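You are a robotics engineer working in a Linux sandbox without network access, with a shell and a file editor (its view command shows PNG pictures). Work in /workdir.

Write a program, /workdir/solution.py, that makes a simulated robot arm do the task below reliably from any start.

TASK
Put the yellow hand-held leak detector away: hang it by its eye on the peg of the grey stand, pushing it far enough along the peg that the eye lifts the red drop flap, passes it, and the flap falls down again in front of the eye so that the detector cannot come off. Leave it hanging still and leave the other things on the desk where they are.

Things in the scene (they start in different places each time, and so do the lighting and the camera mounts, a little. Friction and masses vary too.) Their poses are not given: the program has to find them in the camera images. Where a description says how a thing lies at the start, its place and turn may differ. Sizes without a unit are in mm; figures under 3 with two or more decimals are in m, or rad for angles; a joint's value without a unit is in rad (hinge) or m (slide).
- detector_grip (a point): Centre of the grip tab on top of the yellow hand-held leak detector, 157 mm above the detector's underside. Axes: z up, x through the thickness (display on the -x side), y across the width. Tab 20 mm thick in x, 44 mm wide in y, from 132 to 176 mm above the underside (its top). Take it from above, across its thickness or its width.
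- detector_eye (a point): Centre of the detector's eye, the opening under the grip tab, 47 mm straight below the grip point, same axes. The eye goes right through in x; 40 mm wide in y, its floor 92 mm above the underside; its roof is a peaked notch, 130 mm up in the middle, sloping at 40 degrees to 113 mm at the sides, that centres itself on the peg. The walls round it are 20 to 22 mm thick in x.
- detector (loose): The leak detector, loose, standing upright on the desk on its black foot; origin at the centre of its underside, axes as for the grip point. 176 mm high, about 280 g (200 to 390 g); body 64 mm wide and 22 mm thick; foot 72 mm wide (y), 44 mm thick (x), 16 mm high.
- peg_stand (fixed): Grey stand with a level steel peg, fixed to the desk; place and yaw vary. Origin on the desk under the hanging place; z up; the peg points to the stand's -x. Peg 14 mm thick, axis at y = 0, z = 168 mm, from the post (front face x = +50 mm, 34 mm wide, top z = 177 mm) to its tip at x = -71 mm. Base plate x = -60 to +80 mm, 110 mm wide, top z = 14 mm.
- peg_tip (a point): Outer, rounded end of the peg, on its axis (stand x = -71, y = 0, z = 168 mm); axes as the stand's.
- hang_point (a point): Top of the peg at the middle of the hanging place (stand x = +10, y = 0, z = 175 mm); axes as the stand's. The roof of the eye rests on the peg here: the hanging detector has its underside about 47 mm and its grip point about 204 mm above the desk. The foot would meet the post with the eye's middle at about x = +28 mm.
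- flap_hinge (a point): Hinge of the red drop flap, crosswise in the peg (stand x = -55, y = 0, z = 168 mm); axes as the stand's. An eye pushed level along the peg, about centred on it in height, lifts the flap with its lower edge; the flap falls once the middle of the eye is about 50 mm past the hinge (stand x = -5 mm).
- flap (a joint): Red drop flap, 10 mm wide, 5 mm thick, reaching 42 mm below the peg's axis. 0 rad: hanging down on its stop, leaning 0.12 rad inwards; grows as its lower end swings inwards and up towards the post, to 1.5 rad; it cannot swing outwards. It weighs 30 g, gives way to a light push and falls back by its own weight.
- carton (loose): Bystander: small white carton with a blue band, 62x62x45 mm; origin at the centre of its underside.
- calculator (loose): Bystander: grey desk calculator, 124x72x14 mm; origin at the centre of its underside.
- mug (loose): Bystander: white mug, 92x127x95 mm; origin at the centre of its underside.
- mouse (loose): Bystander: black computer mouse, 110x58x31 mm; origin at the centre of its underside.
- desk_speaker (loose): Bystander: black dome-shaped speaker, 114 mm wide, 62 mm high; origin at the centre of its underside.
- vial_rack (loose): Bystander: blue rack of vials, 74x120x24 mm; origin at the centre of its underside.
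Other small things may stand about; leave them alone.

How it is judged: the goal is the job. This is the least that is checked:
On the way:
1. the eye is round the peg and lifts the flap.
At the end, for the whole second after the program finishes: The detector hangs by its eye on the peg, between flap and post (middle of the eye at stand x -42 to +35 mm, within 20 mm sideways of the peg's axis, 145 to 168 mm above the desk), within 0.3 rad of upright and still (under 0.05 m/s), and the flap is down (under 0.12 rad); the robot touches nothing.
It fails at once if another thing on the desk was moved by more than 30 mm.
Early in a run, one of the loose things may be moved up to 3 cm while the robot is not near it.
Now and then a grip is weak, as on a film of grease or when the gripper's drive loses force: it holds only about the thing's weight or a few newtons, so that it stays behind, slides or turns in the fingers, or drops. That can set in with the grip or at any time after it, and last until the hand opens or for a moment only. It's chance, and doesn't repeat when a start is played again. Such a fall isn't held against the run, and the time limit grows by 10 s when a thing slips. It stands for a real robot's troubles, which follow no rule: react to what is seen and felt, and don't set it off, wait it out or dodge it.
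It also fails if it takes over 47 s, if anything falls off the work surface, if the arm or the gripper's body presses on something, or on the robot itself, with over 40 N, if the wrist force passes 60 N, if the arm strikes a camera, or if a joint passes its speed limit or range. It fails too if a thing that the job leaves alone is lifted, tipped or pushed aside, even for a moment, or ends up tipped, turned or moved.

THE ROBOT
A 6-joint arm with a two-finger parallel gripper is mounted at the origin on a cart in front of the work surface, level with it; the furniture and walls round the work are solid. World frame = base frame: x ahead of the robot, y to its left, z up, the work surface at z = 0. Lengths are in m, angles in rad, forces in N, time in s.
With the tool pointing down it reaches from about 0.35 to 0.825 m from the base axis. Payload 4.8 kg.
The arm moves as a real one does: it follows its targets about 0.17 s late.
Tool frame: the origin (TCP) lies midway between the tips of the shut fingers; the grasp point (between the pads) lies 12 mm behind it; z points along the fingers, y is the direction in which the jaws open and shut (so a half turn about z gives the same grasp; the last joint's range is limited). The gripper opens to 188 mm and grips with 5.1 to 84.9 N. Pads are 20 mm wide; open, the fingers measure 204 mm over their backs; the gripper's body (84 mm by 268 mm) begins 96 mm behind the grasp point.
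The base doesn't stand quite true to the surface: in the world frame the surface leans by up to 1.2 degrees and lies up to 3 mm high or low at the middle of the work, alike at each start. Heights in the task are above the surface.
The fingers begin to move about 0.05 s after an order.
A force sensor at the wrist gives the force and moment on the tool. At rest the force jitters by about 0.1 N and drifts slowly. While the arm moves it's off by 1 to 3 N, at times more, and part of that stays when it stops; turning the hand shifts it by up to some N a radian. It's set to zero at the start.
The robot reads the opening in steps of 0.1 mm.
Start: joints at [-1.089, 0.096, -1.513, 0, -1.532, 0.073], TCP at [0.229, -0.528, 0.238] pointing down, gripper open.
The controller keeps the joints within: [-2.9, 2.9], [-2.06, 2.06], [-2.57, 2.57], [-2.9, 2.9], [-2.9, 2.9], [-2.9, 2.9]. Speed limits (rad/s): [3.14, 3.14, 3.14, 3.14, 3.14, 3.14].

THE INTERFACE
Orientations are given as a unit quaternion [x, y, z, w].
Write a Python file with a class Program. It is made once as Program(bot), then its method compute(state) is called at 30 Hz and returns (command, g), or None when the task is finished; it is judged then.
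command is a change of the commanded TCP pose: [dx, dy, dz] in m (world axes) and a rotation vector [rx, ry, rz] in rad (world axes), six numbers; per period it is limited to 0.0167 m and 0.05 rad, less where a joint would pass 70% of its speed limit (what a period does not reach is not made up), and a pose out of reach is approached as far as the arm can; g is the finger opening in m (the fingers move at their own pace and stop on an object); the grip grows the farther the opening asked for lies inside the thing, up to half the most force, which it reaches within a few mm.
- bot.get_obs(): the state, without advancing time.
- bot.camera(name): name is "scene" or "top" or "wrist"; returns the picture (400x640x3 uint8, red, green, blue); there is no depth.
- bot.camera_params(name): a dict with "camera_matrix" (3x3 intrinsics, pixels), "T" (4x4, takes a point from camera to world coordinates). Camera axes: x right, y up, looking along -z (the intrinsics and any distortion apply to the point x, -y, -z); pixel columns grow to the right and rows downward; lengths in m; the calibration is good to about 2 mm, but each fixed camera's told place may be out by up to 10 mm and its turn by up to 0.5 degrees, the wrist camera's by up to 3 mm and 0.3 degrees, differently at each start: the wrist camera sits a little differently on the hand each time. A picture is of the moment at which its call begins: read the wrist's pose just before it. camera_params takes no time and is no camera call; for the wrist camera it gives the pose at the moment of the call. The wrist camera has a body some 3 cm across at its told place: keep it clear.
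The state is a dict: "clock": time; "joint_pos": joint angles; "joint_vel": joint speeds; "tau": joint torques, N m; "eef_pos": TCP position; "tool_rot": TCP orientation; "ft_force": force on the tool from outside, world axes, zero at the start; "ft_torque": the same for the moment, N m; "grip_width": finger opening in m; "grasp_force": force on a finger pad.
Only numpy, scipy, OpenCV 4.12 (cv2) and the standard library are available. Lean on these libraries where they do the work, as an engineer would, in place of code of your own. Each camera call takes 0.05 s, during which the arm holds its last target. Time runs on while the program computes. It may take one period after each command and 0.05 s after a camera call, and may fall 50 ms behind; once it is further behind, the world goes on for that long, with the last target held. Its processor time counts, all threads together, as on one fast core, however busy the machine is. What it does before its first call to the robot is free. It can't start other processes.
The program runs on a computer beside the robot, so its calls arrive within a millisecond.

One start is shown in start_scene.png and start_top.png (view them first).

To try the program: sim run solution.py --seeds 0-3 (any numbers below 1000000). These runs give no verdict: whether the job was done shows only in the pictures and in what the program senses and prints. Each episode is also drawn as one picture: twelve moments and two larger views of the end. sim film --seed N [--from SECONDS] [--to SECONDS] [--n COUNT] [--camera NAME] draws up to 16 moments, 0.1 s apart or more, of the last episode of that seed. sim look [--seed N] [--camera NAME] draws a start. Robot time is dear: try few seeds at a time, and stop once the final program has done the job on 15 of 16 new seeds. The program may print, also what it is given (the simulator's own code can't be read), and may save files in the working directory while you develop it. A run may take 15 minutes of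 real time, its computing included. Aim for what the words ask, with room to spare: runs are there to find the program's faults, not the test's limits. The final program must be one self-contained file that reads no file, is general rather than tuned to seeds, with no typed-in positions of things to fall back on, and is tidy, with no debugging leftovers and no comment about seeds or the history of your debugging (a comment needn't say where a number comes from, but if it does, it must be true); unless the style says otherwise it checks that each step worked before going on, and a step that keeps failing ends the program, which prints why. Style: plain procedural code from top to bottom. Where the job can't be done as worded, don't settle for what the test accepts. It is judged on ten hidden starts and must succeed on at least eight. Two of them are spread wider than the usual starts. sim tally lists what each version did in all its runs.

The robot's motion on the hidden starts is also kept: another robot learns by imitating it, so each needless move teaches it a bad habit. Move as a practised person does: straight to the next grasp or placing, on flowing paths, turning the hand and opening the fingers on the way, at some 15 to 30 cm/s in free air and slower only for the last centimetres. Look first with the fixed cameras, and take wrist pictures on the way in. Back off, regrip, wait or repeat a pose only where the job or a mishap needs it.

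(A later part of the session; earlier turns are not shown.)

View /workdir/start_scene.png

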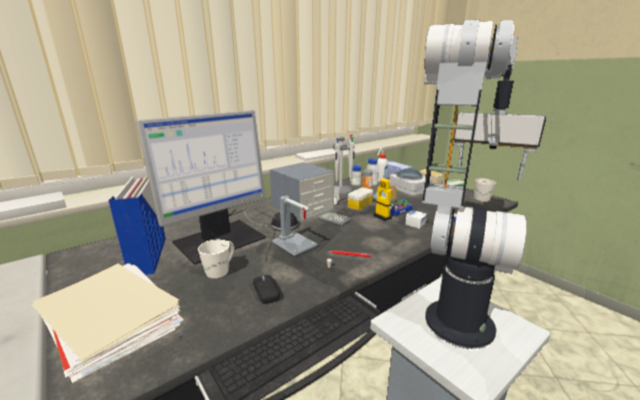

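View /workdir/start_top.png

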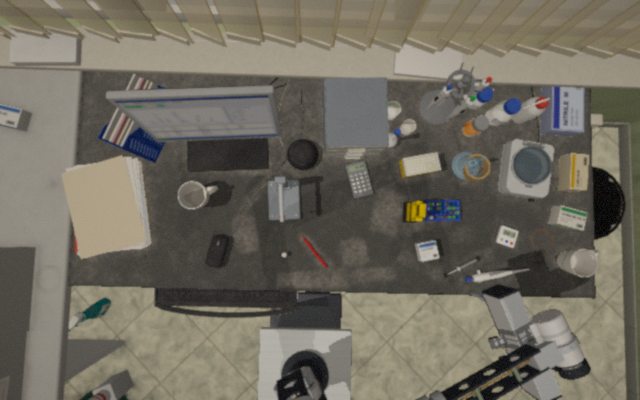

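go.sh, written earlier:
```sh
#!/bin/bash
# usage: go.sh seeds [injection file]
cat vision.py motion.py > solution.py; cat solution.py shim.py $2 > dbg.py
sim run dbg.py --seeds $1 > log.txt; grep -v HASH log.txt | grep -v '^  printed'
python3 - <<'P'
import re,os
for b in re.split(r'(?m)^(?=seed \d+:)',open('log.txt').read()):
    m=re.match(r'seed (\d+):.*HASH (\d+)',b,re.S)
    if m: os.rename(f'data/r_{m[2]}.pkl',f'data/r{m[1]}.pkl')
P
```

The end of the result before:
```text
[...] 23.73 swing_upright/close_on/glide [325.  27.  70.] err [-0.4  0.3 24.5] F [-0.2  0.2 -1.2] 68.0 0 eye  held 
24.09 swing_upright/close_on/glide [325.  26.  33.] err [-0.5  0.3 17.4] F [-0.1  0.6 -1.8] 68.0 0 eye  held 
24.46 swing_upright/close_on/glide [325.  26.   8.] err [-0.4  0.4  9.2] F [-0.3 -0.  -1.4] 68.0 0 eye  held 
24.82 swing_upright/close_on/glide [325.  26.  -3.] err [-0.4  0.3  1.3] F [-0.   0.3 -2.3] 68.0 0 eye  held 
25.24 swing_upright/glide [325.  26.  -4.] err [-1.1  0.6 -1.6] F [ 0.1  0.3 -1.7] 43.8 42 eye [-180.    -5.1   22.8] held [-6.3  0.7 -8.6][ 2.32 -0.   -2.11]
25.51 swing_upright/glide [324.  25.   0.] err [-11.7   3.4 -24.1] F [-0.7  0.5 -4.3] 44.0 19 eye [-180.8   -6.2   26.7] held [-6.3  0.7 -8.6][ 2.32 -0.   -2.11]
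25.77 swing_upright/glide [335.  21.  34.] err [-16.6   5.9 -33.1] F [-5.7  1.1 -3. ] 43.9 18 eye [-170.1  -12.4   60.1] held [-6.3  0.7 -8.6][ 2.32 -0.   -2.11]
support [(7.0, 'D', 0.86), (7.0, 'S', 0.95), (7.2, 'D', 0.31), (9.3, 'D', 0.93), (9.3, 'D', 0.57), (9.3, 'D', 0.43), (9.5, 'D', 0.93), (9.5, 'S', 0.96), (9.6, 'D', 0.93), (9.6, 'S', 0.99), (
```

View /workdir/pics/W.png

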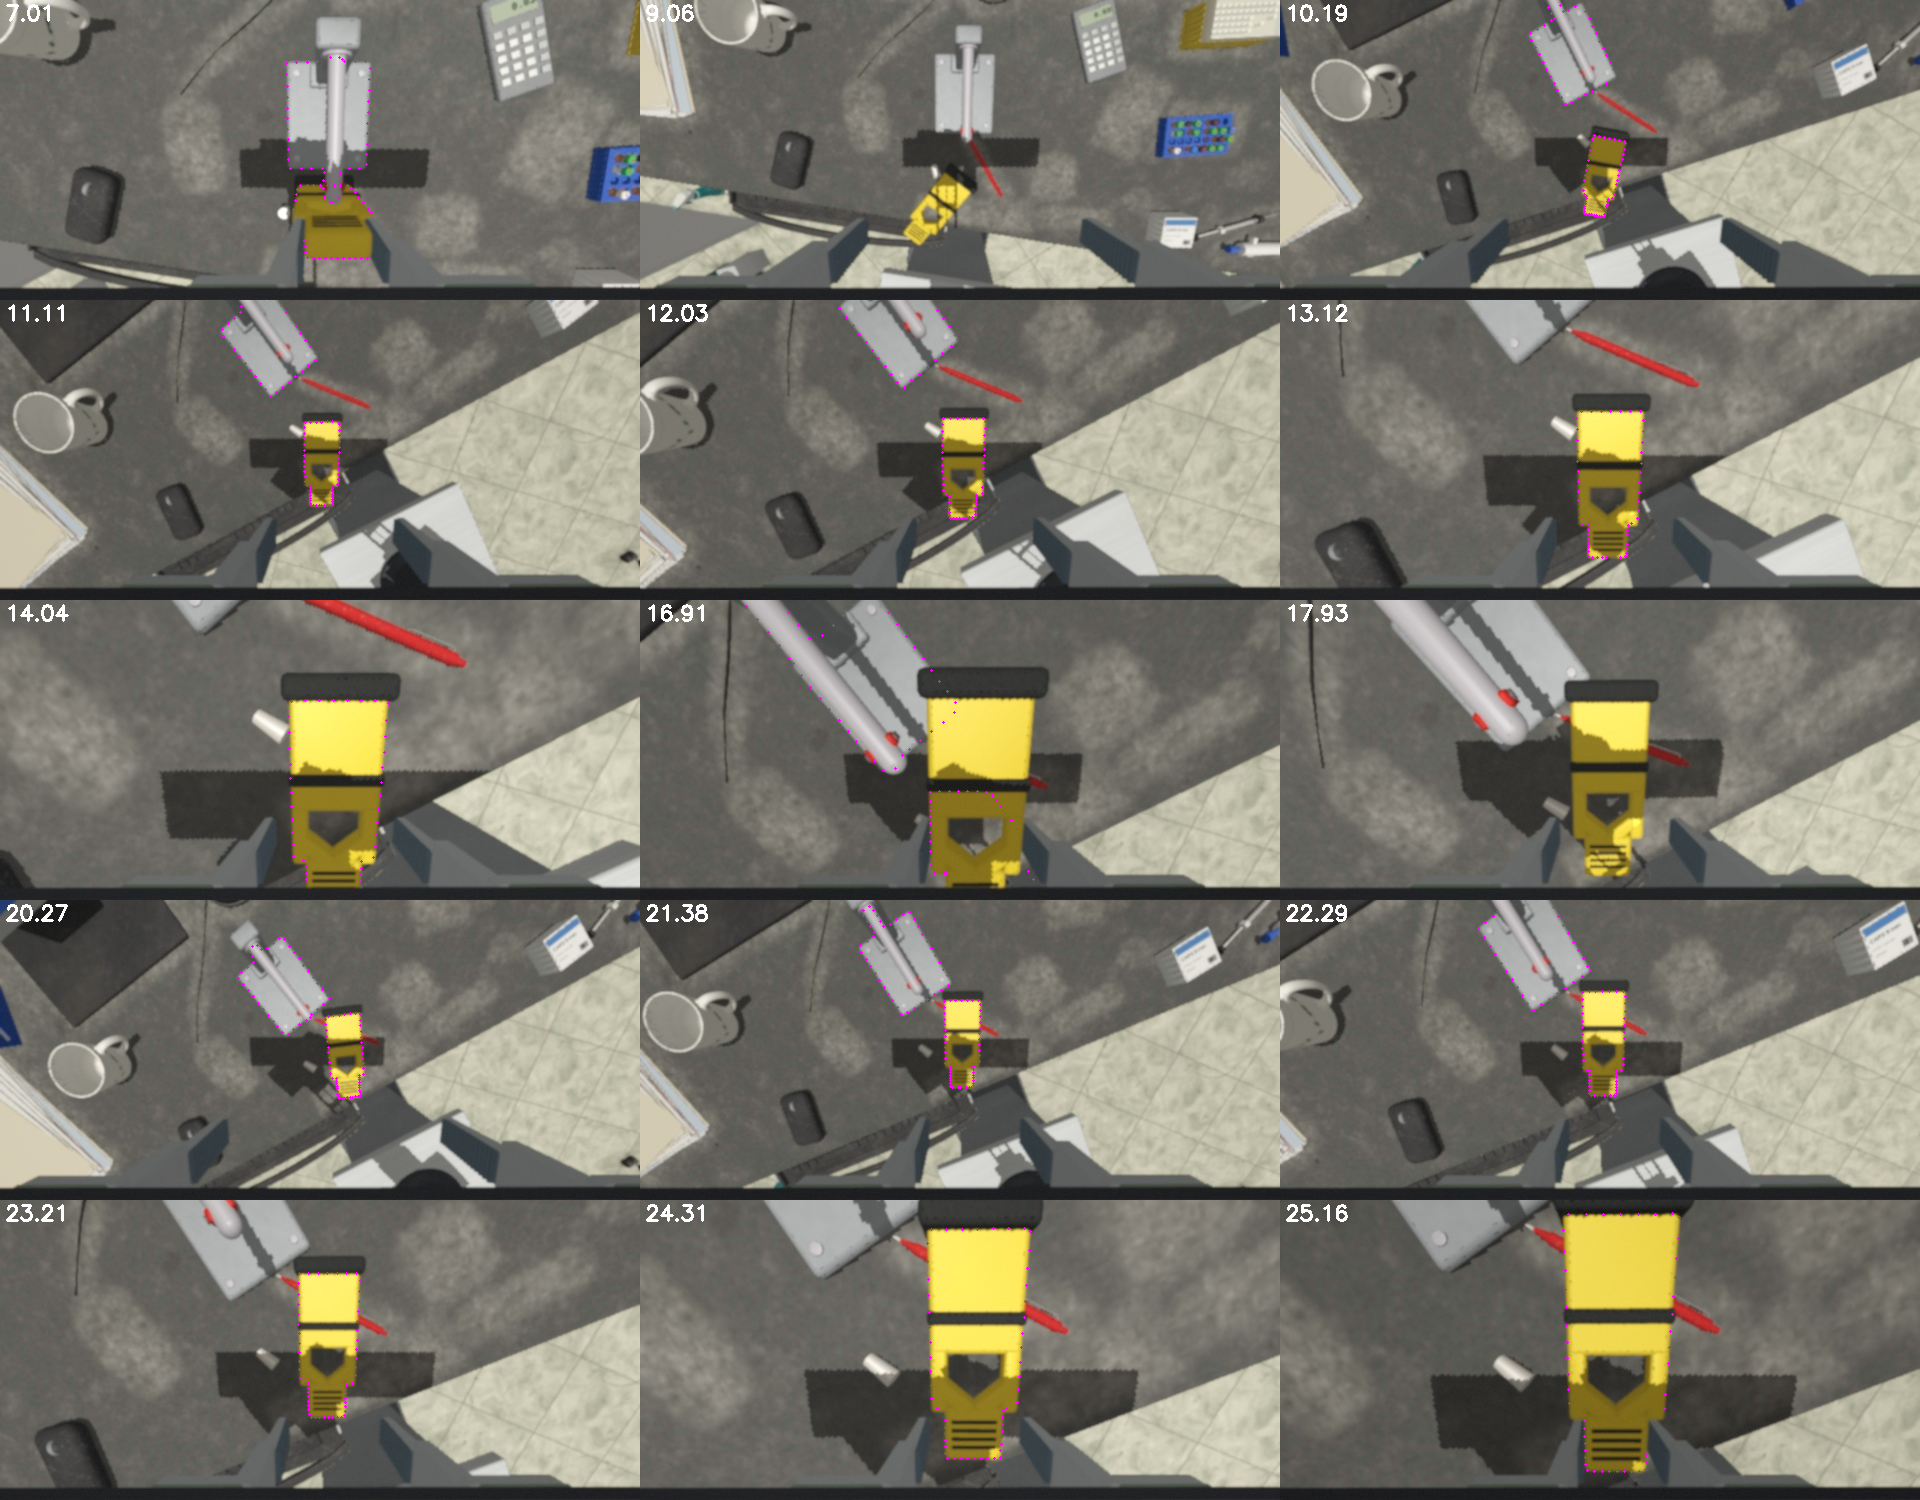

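```bash
cd /workdir; python3 show.py 3 25.5 31 8 | cut -c1-190; python3 - <<'E'
s=open('motion.py').read()
def rep(a,b):
    global s
    assert s.count(a)==1,(s.count(a),a); s=s.replace(a,b)
a=s.index("def hits_stand");b=s.index("# ---------------------------------------------------------------- the whole job")
s=s[:a]+'''def hand_over_fallen(job, along):
    """Hand pose that takes the fallen detector from above, at a distance along it from the grip point.
    The camera is on the foot's side if the last joint allows it."""
    pose = job.detector.pose
    x, y, z = apply(pose, np.array([0, 0, along]))
    to_foot, azimuth = np.arctan2(-pose[1, 2], -pose[0, 2]), np.arctan2(y, x)
    yaw = azimuth + wrap(to_foot - azimuth, 2 * np.pi if abs(wrap(to_foot - azimuth)) < 2.5 else np.pi)
    return np.array([x, y, max(z - PADS, desk_height(job, pose[:3, 3]) + 0.004), yaw, 0, 0])


def hand_fits(job, hand):
    """Whether a hand pose low over the desk is in reach, with the gripper's body clear of peg and post."""
    spine = apply(job.stand.pose, np.array([[x, 0, PEG_HEIGHT] for x in np.linspace(-0.06, 0.07, 14)]))
    local = np.abs(hand_rotation(hand).inv().apply(spine - hand[:3]))
    return 0.30 < np.hypot(*hand[:2]) < 0.8 and not np.any((local[:, 0] < 0.065) & (local[:, 1] < 0.155))


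def take_fallen(job, along, width):
    first = hand_over_fallen(job, along)

    def goal():
        hand = hand_over_fallen(job, along)
        return np.array([*hand[:3], first[3] + wrap(hand[3] - first[3], np.pi), 0, 0])

    return (yield from close_on(job, goal, width, margin=0.012, clearance=0.2))


def shift_fallen(job, width):
    """Carry the fallen detector by its body, just above the desk, to where its tab can be taken."""
    along = next((a for a in (-0.085, -0.115) if hand_fits(job, hand_over_fallen(job, a))), None)
    if along is None:
        return "the fallen detector is out of the hand's reach"
    body, tab = hand_over_fallen(job, along), hand_over_fallen(job, PIVOT)
    moves = [np.array([*place[:2] - body[:2], 0, 0, 0, 0]) for place in free_places(job)[::5]]
    move = next((m for m in sorted(moves, key=np.linalg.norm) if np.hypot(*(tab + m)[:2]) > 0.34
                 and all(hand_fits(job, hand) for hand in (tab + m, tab + 0.8 * m, body + m, body + 0.5 * m))), None)
    if move is None:
        return "there is no room to shift the fallen detector"
    trouble = yield from take_fallen(job, along, width)
    if trouble:
        return trouble
    start = job.hand
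    yield from glide(job, lambda: [raised(start, 0.035), raised(start + move, 0.035), raised(start + move, 0.003)], [0.1, 0.15, 0.08])
    yield from open_fingers(job)
    return None


def swing_upright(job, width):
    """Take the fallen detector by its tab and lift it with a light grip, so that it swings upright."""
    trouble = yield from take_fallen(job, PIVOT, width)
    if trouble:
        return trouble
    lying, length = job.held, GRIP_HEIGHT + PIVOT
    to_foot = -length * job.detector.pose[:2, 2]
    arc = [job.hand + [*to_foot * share, length * rise, 0, 0, 0] for share, rise in ((0.3, 0.75), (0.9, 1.1))]
    job.opening = job.gripped_width - 0.0002
    trouble = yield from glide(job, lambda: arc, [0.14, 0.14], linger=0.4)
    resync(job)

    pads = apply(lying, np.array([0, 0, PIVOT])) * [0, 1, 0] - [0, 0, PADS]
    full_swing = np.arctan2(lying[0, 2], -lying[2, 2])
    guesses = [make_pose(pads, turn("y", swing) @ lying[:3, :3]) @ make_pose([0, 0, -PIVOT])
               for swing in np.linspace(0, full_swing, 10)]
    for _ in range(2):
        if job.state["grip_width"] < width - 0.006 or not track_held(job, guesses, spread(0.004, 0.004, 0.06, 0.03)):
            job.held = None
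            return "the detector slipped out of the fingers"
        if job.detector.pose[2, 2] > np.cos(0.6):
            break
        job.opening += 0.0002
        yield from hold(job, 0.6)
    job.opening, job.gripped = width - 0.014, job.held
    return trouble


def raise_fallen(job):
    on_face = abs(job.detector.pose[2, 0]) > abs(job.detector.pose[2, 1])
    if hand_fits(job, hand_over_fallen(job, PIVOT)):
        return (yield from swing_upright(job, TAB_WIDTH if on_face else 0.020))
    return (yield from shift_fallen(job, 0.064 if on_face else 0.022))


'''+s[b:]
rep("(yield from swing_upright(job)) or","(yield from raise_fallen(job)) or")
rep('''def set_down(job):''','''PIVOT = -0.007   # where, along the detector from its grip point, a fallen detector's tab is taken


def free_places(job):
    """Bare places on the desk, away from the stand. The stand shows how far the top camera is out."""
    places = clear_places(job.top) + job.stand.pose[:3, 3] - job.stand_in_top
    beside = apply(np.linalg.inv(job.stand.pose), places)
    return places[(beside[:, 0] < -0.125) | (np.abs(beside[:, 1]) > 0.12)]


def set_down(job):''')
a=s.index("    places = clear_places(job.top) + job.stand.pose[:3, 3] - job.stand_in_top\n    beside = apply(np.linalg.inv(job.stand.pose), places)\n    places = np.vstack");b=s.index("    place = places[np.argmin")
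s=s[:a]+"    places = np.vstack([free_places(job), job.origin])\n"+s[b:]
a=s.index("def close_on");b=s.index("    if trouble:",a)
s=s[:a]+'''def close_on(job, goal, width, margin, clearance):
    """Come down on the hand pose goal(), from a clearance above it unless the hand is already in line,
    with the fingers a margin clear of the detector, and grip it."""
    job.opening = width + 2 * margin
    gap = goal() - job.hand
    in_line = np.linalg.norm(gap[:2]) < margin / 2 and abs(gap[3]) < 0.3
    climb = [] if in_line or gap[2] + clearance < 0.025 else [raised(job.hand, gap[2] + clearance)]

    def route():
        return [goal()] if in_line else [*climb, raised(goal(), clearance), goal()]

    speeds = [0.22] * (len(route()) - 1) + [0.08 + 0.4 * clearance]
    trouble = yield from glide(job, route, speeds, lambda: track_loose(job))
'''+s[b:]
rep("close_on(job, goal, TAB_WIDTH, 0.031)","close_on(job, goal, TAB_WIDTH, margin=0.031, clearance=0.065)")
rep("    if not support or support < 0.55:\n        return False","    if not support or support < 0.6:\n        return False")
open('motion.py','w').write(s)
E
cat > inj2.py <<'E'

_s={}
def inject(j,st,r,names):
    if r is None: return r
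    if 'thread' in names and 'n' not in _s and j.held is not None:
        e=eye_on_stand(j); k=int(_pics[0][1][0].astype(np.int64).sum())
        if 'k' not in _s: _s['k']=MODES[min(MODES,key=lambda m:abs(m-k))]; _s['t0']=st['clock']
        mode,cond,dur=_s['k']
        if cond(e,st['clock']-_s['t0']): _s['n']=st['clock']; print('inject',mode,round(st['clock'],2),e.round(3))
    if 'n' in _s and 'over' not in _s:
        mode,cond,dur=_s['k']
        if st['clock']-_s['n']>dur or r[1]>0.05: _s['over']=1
        else: return r[0],mode
    return r
MODES={87056062:(0.0450,lambda e,t:e[1]>-.06,.3), 86266740:(0.0450,lambda e,t:e[1]>-.13,.08), 85624642:(0.0450,lambda e,t:e[0]>-.09 and abs(e[1])<.02,.3),
 85633130:(0.04395,lambda e,t:t>.9,5)}
E
./go.sh 0,2,3,4 inj2.py
```

```text
25.51 swing_upright/glide [324.  25.   0.] err [-11.7   3.4 -24.1] F [-0.7  0.5 -4.3] 44.0 19 eye [-180.8   -6.2   26.7] held [-6.3  0.7 -8.6][ 2.32 -0.   -2.11]
25.77 swing_upright/glide [335.  21.  34.] err [-16.6   5.9 -33.1] F [-5.7  1.1 -3. ] 43.9 18 eye [-170.1  -12.4   60.1] held [-6.3  0.7 -8.6][ 2.32 -0.   -2.11]
26.04 swing_upright/glide [353.  15.  78.] err [-22.8   9.8 -28.7] F [-4.  -0.3 -3.7] 43.9 22 eye [-153.3  -22.1  103.9] held [-6.3  0.7 -8.6][ 2.32 -0.   -2.11]
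26.31 swing_upright/glide [382.   3. 116.] err [-30.4  12.9 -15.9] F [-3.2 -0.4 -0.7] 43.9 21 eye [-126.   -39.5  140.7] held [-6.3  0.7 -8.6][ 2.32 -0.   -2.11]
26.57 swing_upright/glide [420. -13. 139.] err [-28.4  11.3 -10.9] F [-3.2 -0.4  0. ] 43.9 19 eye [-90.9 -62.4 163.4] held [-6.3  0.7 -8.6][ 2.32 -0.   -2.11]
26.84 swing_upright/glide [455. -27. 154.] err [-8.7  3.7 -3.5] F [ 0.5 -0.  -4.5] 43.9 18 eye [-58.8 -81.9 178. ] held [-6.3  0.7 -8.6][ 2.32 -0.   -2.11]
27.11 swing_upright/glide [463. -30. 158.] err [-0.8  0.6  0.3] F [ 0.2  0.1 -5.3] 43.9 18 eye [-51.3 -86.1 181.4] held [-6.3  0.7 -8.6][ 2.32 -0.   -2.11]
27.38 swing_upright/hold [463. -30. 158.] err [-0.5  0.7  0.4] F [-0.  -0.  -5.2] 43.9 18 eye [-51.  -86.1 181.5] held [-6.3  0.7 -8.6][ 2.32 -0.   -2.11]
27.69 put_aside/set_down/lower/glide [463. -30. 158.] err [0.7 7.5 1.3] F [-0.1 -0.1 -5.4] 43.8 42 eye [-74.1 -71.6 141. ] held [ -2.2   0.8 -16. ][-0.55 -0.01  3.09]
28.06 put_aside/set_down/lower/glide [460. -58. 154.] err [ 4.8 24.3  8.8] F [ 1.5  0.5 -6.5] 43.8 42 eye [-81.8 -97.4 133.1] held [ -2.4   0.7 -15.6][-0.55 -0.01  3.09]
28.43 put_aside/set_down/lower/glide [455. -88. 137.] err [ 0.5 -0.8  6.2] F [ 0.5  0.2 -5.1] 43.8 42 eye [ -95.8 -122.8  109.3] held [ -2.4   0.8 -15.7][-0.55 -0.02  3.08]
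28.74 look_again/picture_at_rest/hold [455. -88. 137.] err [-0.2  0.1 -0.1] F [ 0.   0.2 -1.8] 81.1 0 eye  held 
29.06 grasp/close_on/glide [455. -88. 137.] err [-1.4  1.  -0.3] F [ 0.8  0.4 -1.7] 99.6 0 eye  held 
29.43 grasp/close_on/glide [458. -89. 139.] err [-1.9  1.3 -0.1] F [ 0.9  0.5 -2.2] 106.0 0 eye  held 
29.84 grasp/close_on/hold [461. -89. 140.] err [-0.2  1.6  0.6] F [-0.1  0.1 -1.7] 100.8 0 eye  held 
30.11 thread/glide   [461. -90. 139.] err [-0.3  1.2 -0. ] F [ 0.4  0.5 -1. ] 43.8 42 eye [ -93.4 -123.6  105.6] held [  1.1   0.8 -10.6][ 0.   -0.02  0.  ]
30.48 thread/glide   [457. -89. 145.] err [ -1.8  -1.8 -29.3] F [-0.3 -0.4 -8.1] 43.8 42 eye [ -96.9 -122.9  111.5] held [  1.    0.8 -10.1][ 0.   -0.02  0.  ]
30.84 thread/glide   [451. -75. 191.] err [ 19.9 -41.2 -10.8] F [ 1.  -1.1 -7.5] 43.8 42 eye [-100.  -108.4  158. ] held [  1.    0.8 -10. ][ 0.   -0.02 -0.  ]
support [(27.6, 'D', 0.58), (27.6, 'D', 0.97), (27.6, 'D', 0.96), (27.6, 'D', 0.96), (27.6, 'D', 0.49), (27.6, 'D', 0.43), (27.6, 'D', 0.38), (27.6, 'S', 0.44), (27.8, 'D', 0.97), (27.8, 'S'
seed 0: ran (24.95 s, 0.13 s of it while the program computed)
  peaks (forces smoothed over 0.04 s; joint_speed as a share of its limit): {'wrist_N': 7.22, 'joint_speed': 0.45}
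    inject 0.045 5.89 [-0.119 -0.049  0.175]
    At 6.1 s: the grip has gone weak.
    At 13.5 s: the detector had fallen over.
    Done: the detector hangs behind the flap.
seed 2: ran (23.07 s, 0.13 s of it while the program computed)
  peaks (forces smoothed over 0.04 s; joint_speed as a share of its limit): {'wrist_N': 6.04, 'joint_speed': 0.56}
    inject 0.045 4.93 [-0.08  -0.12   0.172]
    At 5.1 s: the grip has gone weak.
    At 11.3 s: the detector had fallen over.
    Done: the detector hangs behind the flap.
seed 3: ran (17.14 s, 0.14 s of it while the program computed)
  peaks (forces smoothed over 0.04 s; joint_speed as a share of its limit): {'wrist_N': 22.19, 'joint_speed': 0.36}
    inject 0.045 6.97 [-0.087  0.001  0.171]
    At 7.2 s: the detector slipped out of the fingers.
    At 14.3 s: the detector had fallen over.
    Stopped: the detector cannot be found.
seed 4: ran (13.79 s, 0.07 s of it while the program computed)
  peaks (forces smoothed over 0.04 s; joint_speed as a share of its limit): {'wrist_N': 7.43, 'joint_speed': 0.38}
    inject 0.04395 4.96 [-0.033 -0.165  0.172]
    At 5.3 s: the grip has gone weak.
    Done: the detector hangs behind the flap.
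seed 0 drawn, picture: /workdir/pics/film_43_0.png
seed 2 drawn, picture: /workdir/pics/film_43_2.png
seed 3 drawn, picture: /workdir/pics/film_43_3.png
seed 4 drawn, picture: /workdir/pics/film_43_4.png
4 run
```

```bash
cd /workdir; python3 show.py 3 7 17 8 | cut -c1-190
```

View /workdir/pics/W.png

View /workdir/pics/film_43_2.png

```text
7.09 thread/glide   [461.  34. 199.] err [-25.1  -3.8   1. ] F [ 0.6  0.5 -1.3] 44.7 0 eye [-74.1   0.7 171.4] held [ -0.2   0.5 -10.2][ 0.02 -0.01 -0.  ]
7.46 look_again/picture_at_rest/hold [495.  37. 199.] err [-0.2 -1.9  0.7] F [-0.4  0.5 -2. ] 75.1 0 eye  held 
7.78 look_again/picture_at_rest/hold [495.  39. 199.] err [0.1 0.4 0.6] F [-0.3 -0.3 -2. ] 88.9 0 eye  held 
8.14 look_again/picture_at_rest/hold [494.  40. 198.] err [-0.4  0.7  0.5] F [-0.2 -0.  -1.8] 88.9 0 eye  held 
8.46 look_again/glide [494.  39. 200.] err [  0.    0.5 -23.3] F [-0.5 -0.1 -2.9] 107.5 0 eye  held 
8.72 look_again/glide [489.  39. 237.] err [ 18.4   3.4 -34.7] F [ 1.2  0.4 -2.6] 158.4 0 eye  held 
8.99 look_again/glide [460.  34. 284.] err [ 28.6   4.9 -38.4] F [ 1.3 -0.6 -1.9] 160.0 0 eye  held 
9.26 look_again/glide [424.  28. 333.] err [ 18.9   3.2 -24.1] F [-1.1  0.3 -1.4] 160.0 0 eye  held 
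9.57 look_again/picture_at_rest/hold [401.  24. 359.] err [-1.2  0.2 -1.2] F [-0.1 -0.  -1.1] 160.0 0 eye  held 
9.89 raise_fallen/shift_fallen/take_fallen/close_on/glide [404.  25. 360.] err [ 6.5  1.8 15.3] F [-0.4  0.1 -2.4] 148.5 0 eye  held 
10.26 raise_fallen/shift_fallen/take_fallen/close_on/glide [390.  22. 324.] err [18.1  4.9 50.3] F [ 2.1 -0.6  1.2] 88.4 0 eye  held 
10.62 raise_fallen/shift_fallen/take_fallen/close_on/glide [360.  17. 246.] err [11.9  4.7 53.2] F [-0.6 -1.3 -1.5] 88.0 0 eye  held 
10.99 raise_fallen/shift_fallen/take_fallen/close_on/glide [345.  14. 171.] err [-0.8  1.9 40.2] F [ 0.  -0.4 -0.2] 88.0 0 eye  held 
11.36 raise_fallen/shift_fallen/take_fallen/close_on/glide [347.  14. 109.] err [ 1.1  2.  45.9] F [-0.6  0.5  1.2] 88.0 0 eye  held 
11.72 raise_fallen/shift_fallen/take_fallen/close_on/glide [348.  14.  45.] err [ 1.9  2.2 33.4] F [-0.1  0.7 -1.1] 88.0 0 eye  held 
12.09 raise_fallen/shift_fallen/take_fallen/close_on/glide [347.  13.   4.] err [0.7 1.1 6.6] F [ 0.3  0.  -2.3] 88.0 0 eye  held 
12.46 raise_fallen/shift_fallen/glide [346.  12.  -2.] err [-0.2  0.4  0.5] F [-0.4  0.3 -1.1] 63.9 42 eye [-232.1   -4.4   15.7] held [-84.2   0.4   1.4][ 2.37 -0.01 -2.05]
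12.78 raise_fallen/shift_fallen/glide [341.  11.  -0.] err [ -5.9   2.5 -20.3] F [-0.2  0.1 -7. ] 63.8 42 eye [-236.4   -4.3   17.5] held [-84.2   0.4   1.4][ 2.37 -0.01 -2.05]
13.04 raise_fallen/shift_fallen/glide [348.   6.  24.] err [-13.2  25.   -8.1] F [-0.5  6.1 -5.1] 63.8 42 eye [-230.6  -11.9   41.8] held [-84.2   0.4   1.4][ 2.37 -0.01 -2.05]
13.31 raise_fallen/shift_fallen/glide [365. -29.  34.] err [-18.   34.9   1.4] F [-1.9 -0.5 -4.7] 63.8 42 eye [-219.6  -49.1   50.5] held [-84.2   0.4   1.4][ 2.37 -0.01 -2.05]
13.57 raise_fallen/shift_fallen/glide [387. -73.  34.] err [-14.5  28.2   6.7] F [-0.7 -0.4 -7. ] 63.8 42 eye [-205.6  -95.9   49.8] held [-84.2   0.4   1.4][ 2.37 -0.01 -2.05]
13.84 raise_fallen/shift_fallen/glide [ 404. -106.   23.] err [-1.9  5.  16.3] F [ 1.  -2.5 -5.7] 63.8 42 eye [-194.1 -131.4   37.9] held [-84.2   0.4   1.4][ 2.37 -0.01 -2.05]
14.11 raise_fallen/shift_fallen/glide [ 407. -111.    7.] err [1.1 0.  6.6] F [-0.7  0.3 -5.2] 63.8 42 eye [-192.1 -136.6   21.6] held [-84.2   0.4   1.4][ 2.37 -0.01 -2.05]
14.43 look_again/picture_at_rest/hold [ 408. -112.    2.] err [ 2.2 -0.2  1.8] F [-0.5  0.6 -1.9] 101.1 1 eye  held 
14.74 look_again/picture_at_rest/hold [ 409. -114.    3.] err [ 2.7 -3.1  2.5] F [ 1.6 -4.9  3.6] 108.8 3 eye  held 
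15.06 look_again/glide/hold [ 408. -115.    5.] err [-2.5  3.1  0.4] F [ 0.8 -3.6  3.5] 142.8 1 eye  held 
15.38 look_again/picture_at_rest/hold [ 409. -116.    4.] err [-1.5  2.5 -0.7] F [ 0.   0.2 -1.7] 160.0 0 eye  held 
15.69 look_again/picture_at_rest/hold [ 410. -118.    5.] err [-0.7 -0.1  0.2] F [ 0.1  0.1 -1.9] 160.0 0 eye  held 
support [(7.0, 'D', 0.87), (7.0, 'S', 0.95), (7.2, 'D', 0.33), (8.2, 'D', 0.32), (8.2, 'D', 0.36), (8.2, 'D', 0.3), (9.7, 'D', 1.0), (9.7, 'D', 0.53), (9.7, 'D', 0.47), (9.9, 'D', 1.0), (9.9
```

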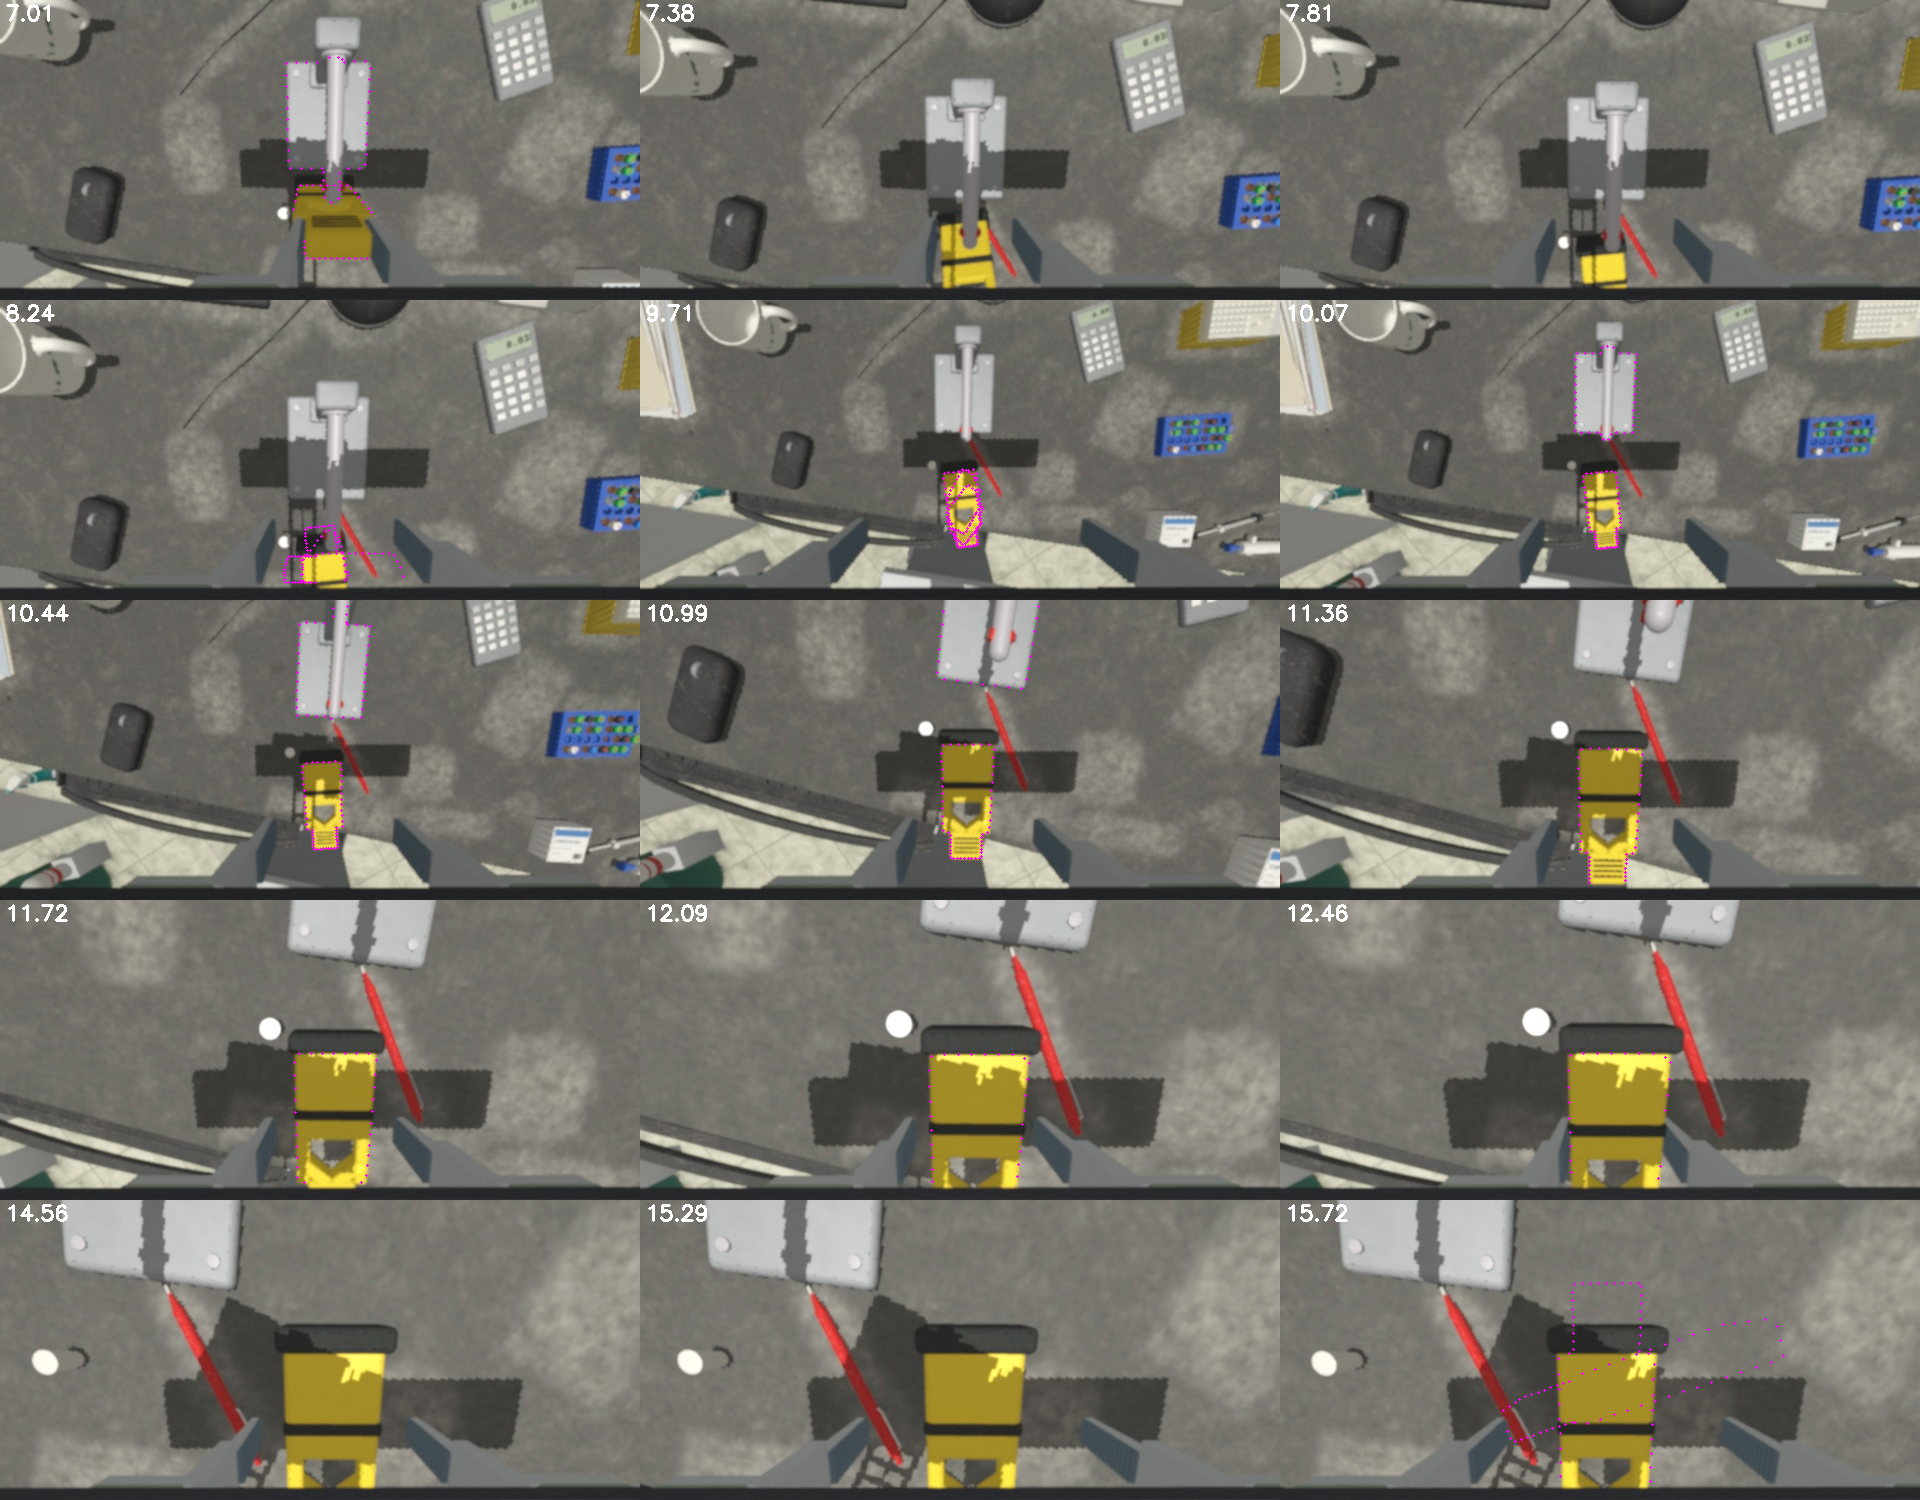

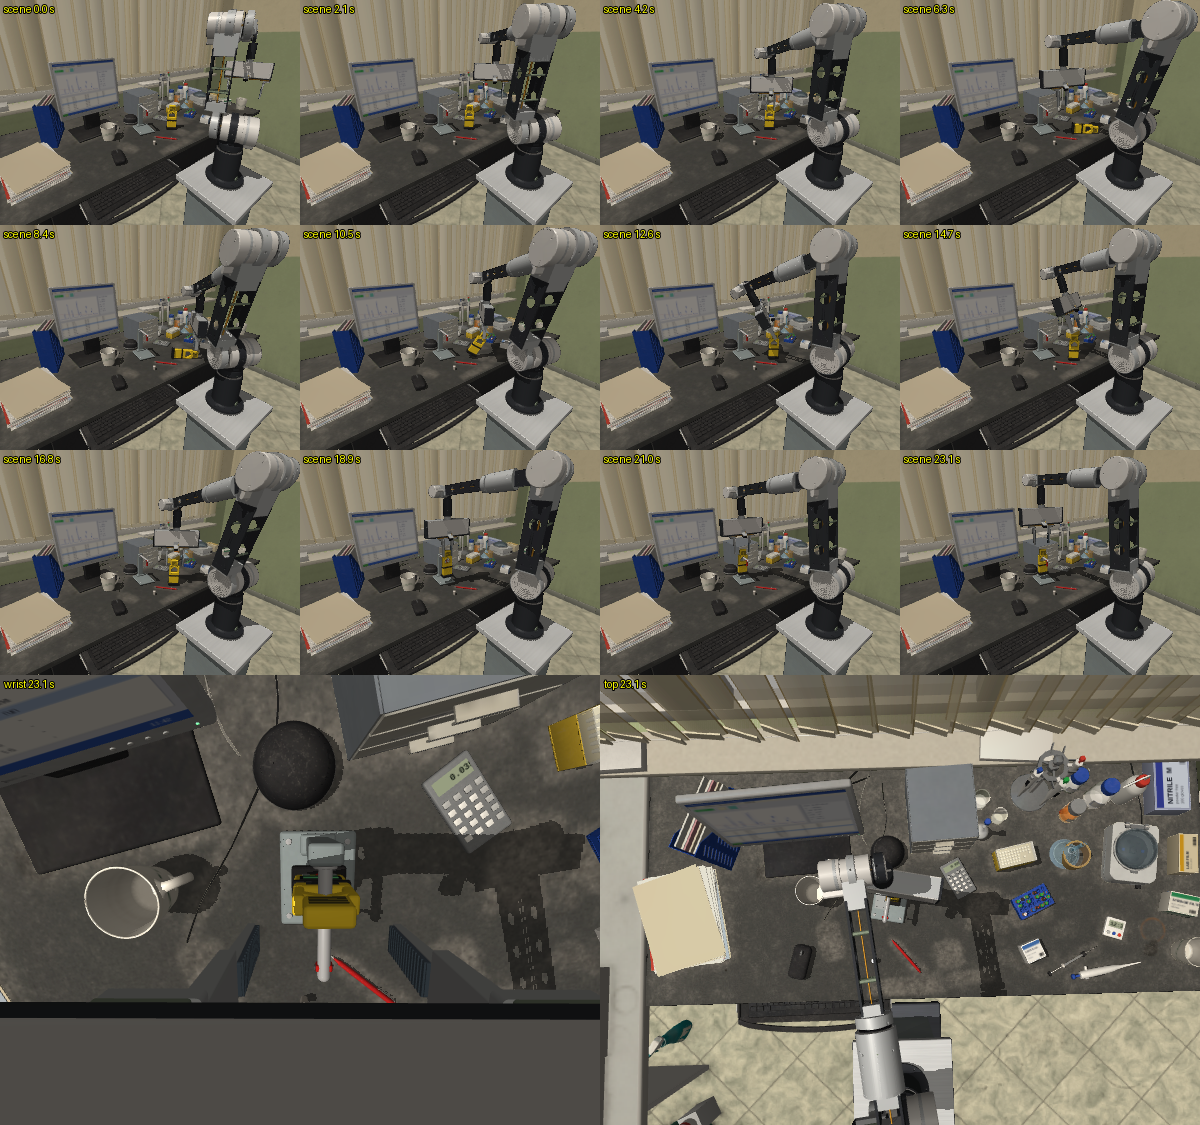

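```bash
cd /workdir; python3 show.py 2 4.85 6.1 1 | cut -c1-200; sim film --seed 2 --from 4.9 --to 6.0 --n 12 --camera wrist; sim film --seed 0 --from 5.85 --to 7.0 --n 12 --camera wrist
```

```text
4.85 thread/glide   [499. -83. 204.] err [ 17.8 -44.3   1.9] F [ 2.6  1.2 -4.8] 43.8 42 eye [ -70.2 -134.6  170.3] held [-0.5  1.3 -9.3][ 0.01 -0.03 -0.01]
4.93 thread/glide   [492. -67. 205.] err [ 15.3 -44.1   3.1] F [-1.2 -0.2 -4.5] 43.8 42 eye [ -80.2 -120.5  171.5] held [-0.5  1.3 -9.3][ 0.01 -0.03 -0.01]
4.97 thread/glide   [489. -61. 206.] err [ 15.  -46.3   3.5] F [-1.5 -0.  -3.7] 43.8 42 eye [ -84.2 -114.7  171.9] held [-0.5  1.3 -9.3][ 0.01 -0.03 -0.01]
5.00 thread/glide   [487. -55. 206.] err [ 15.1 -48.5   3.6] F [-1.2 -0.4 -5. ] 44.1 0 eye [ -87.9 -109.1  172.1] held [-0.5  1.3 -9.3][ 0.01 -0.03 -0.01]
5.03 thread/glide   [485. -48. 206.] err [ 15.6 -50.2   2.7] F [-0.9 -4.1 -2.7] 44.6 0 eye [ -91.  -102.6  166.7] held [-0.4  1.4 -3.6][ 0.   -0.02 -0.02]
5.12 put_aside/set_down/lower/glide [481. -26. 206.] err [ 11.7 -27.7   3.3] F [ 0.1 -0.8 -2.6] 44.9 0 eye [-98.6 -81.5 167.6] held [-0.4  1.4 -3.6][ 0.   -0.02 -0.02]
5.15 put_aside/set_down/lower/glide [479. -18. 206.] err [ 10.1 -17.6   4. ] F [-1.  -0.9 -1.9] 44.1 0 eye [-102.   -73.4  167.9] held [-0.4  1.4 -3.6][ 0.   -0.02 -0.02]
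5.18 put_aside/set_down/lower/glide [477. -10. 206.] err [ 8.9 -7.4  4.9] F [-0.3  6.9 -3.3] 39.7 0 eye [-105.1  -65.8  168.1] held [-0.4  1.4 -3.6][ 0.   -0.02 -0.02]
5.22 put_aside/open_fingers/hold [475.  -6. 207.] err [ 7.3 -3.6  5.1] F [ 0.  -0.5 -2.4] 34.9 0 eye  held 
5.25 put_aside/open_fingers/hold [474.  -3. 207.] err [ 5.9 -0.   5.1] F [ 0.4  2.5 -0.7] 32.4 0 eye  held 
5.28 put_aside/open_fingers/hold [473.  -1. 206.] err [4.6 2.  4.7] F [ 0.   2.8 -1.2] 32.7 0 eye  held 
5.32 put_aside/open_fingers/hold [471.  -0. 205.] err [3.4 2.3 4.1] F [ 0.  -0.2 -2. ] 36.9 0 eye  held 
5.35 put_aside/open_fingers/hold [470.   0. 205.] err [2.5 2.7 3.3] F [-0.3  0.7 -1.8] 43.2 0 eye  held 
5.38 put_aside/open_fingers/hold [470.   0. 204.] err [1.7 2.8 2.7] F [-0.5  1.4 -2. ] 50.3 0 eye  held 
5.42 look_again/picture_at_rest/hold [469.   0. 204.] err [1.2 2.5 2.2] F [-0.6  0.5 -1.3] 57.9 0 eye  held 
5.50 look_again/picture_at_rest/hold [468.  -0. 203.] err [0.4 2.1 1.4] F [-0.5  0.1 -1.5] 77.7 0 eye  held 
5.53 look_again/picture_at_rest/hold [468.  -1. 203.] err [0.2 2.  1.2] F [-0.4  0.2 -1.3] 83.3 0 eye  held 
5.57 look_again/picture_at_rest/hold [468.  -1. 203.] err [0.1 1.9 1.1] F [-0.2  0.4 -1.3] 86.1 0 eye  held 
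5.60 look_again/picture_at_rest/hold [468.  -1. 202.] err [-0.1  1.8  0.9] F [-0.2  0.5 -1.3] 87.5 0 eye  held 
5.63 look_again/picture_at_rest/hold [468.  -1. 202.] err [-0.1  1.8  0.8] F [-0.1  0.3 -1.3] 88.1 0 eye  held 
5.72 look_again/picture_at_rest/hold [468.  -1. 202.] err [-0.2  1.7  0.7] F [ 0.1  0.1 -1.2] 88.7 0 eye  held 
5.75 look_again/picture_at_rest/hold [468.  -1. 202.] err [-0.3  1.6  0.6] F [ 0.1  0.1 -1.3] 88.7 0 eye  held 
5.78 look_again/picture_at_rest/hold [468.  -1. 202.] err [-0.3  1.6  0.6] F [-0.   0.3 -1.1] 88.7 0 eye  held 
5.82 look_again/picture_at_rest/hold [468.  -1. 202.] err [-0.3  1.6  0.6] F [ 0.   0.2 -1.3] 88.8 0 eye  held 
5.85 raise_fallen/swing_upright/take_fallen/close_on/glide [468.  -1. 202.] err [-0.2  1.8  0.5] F [-0.1  0.3 -1.2] 88.8 0 eye  held 
5.93 raise_fallen/swing_upright/take_fallen/close_on/glide [468.  -1. 202.] err [0.6 3.1 0.4] F [-0.2  0.1 -1.3] 88.8 0 eye  held 
5.97 raise_fallen/swing_upright/take_fallen/close_on/glide [468.  -1. 202.] err [1.5 4.6 0.4] F [-0.2  0.4 -1.2] 87.9 0 eye  held 
6.00 raise_fallen/swing_upright/take_fallen/close_on/glide [468.  -2. 202.] err [2.6 6.6 0.3] F [ 0.1  0.5 -1.3] 83.5 0 eye  held 
6.03 raise_fallen/swing_upright/take_fallen/close_on/glide [467.  -2. 202.] err [3.8 8.9 0.2] F [-0.1  1.  -0.8] 77.3 0 eye  held 
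support [(4.8, 'D', 0.97), (4.8, 'S', 0.64), (5.0, 'D', 0.95), (5.0, 'S', 0.7), (5.8, 'D', 0.84), (5.8, 'D', 0.47), (5.8, 'D', 0.37), (6.0, 'D', 0.85), (6.0, 'S', 0.8)]
picture: /workdir/pics/part_5_2.png
picture: /workdir/pics/part_6_0.png
```

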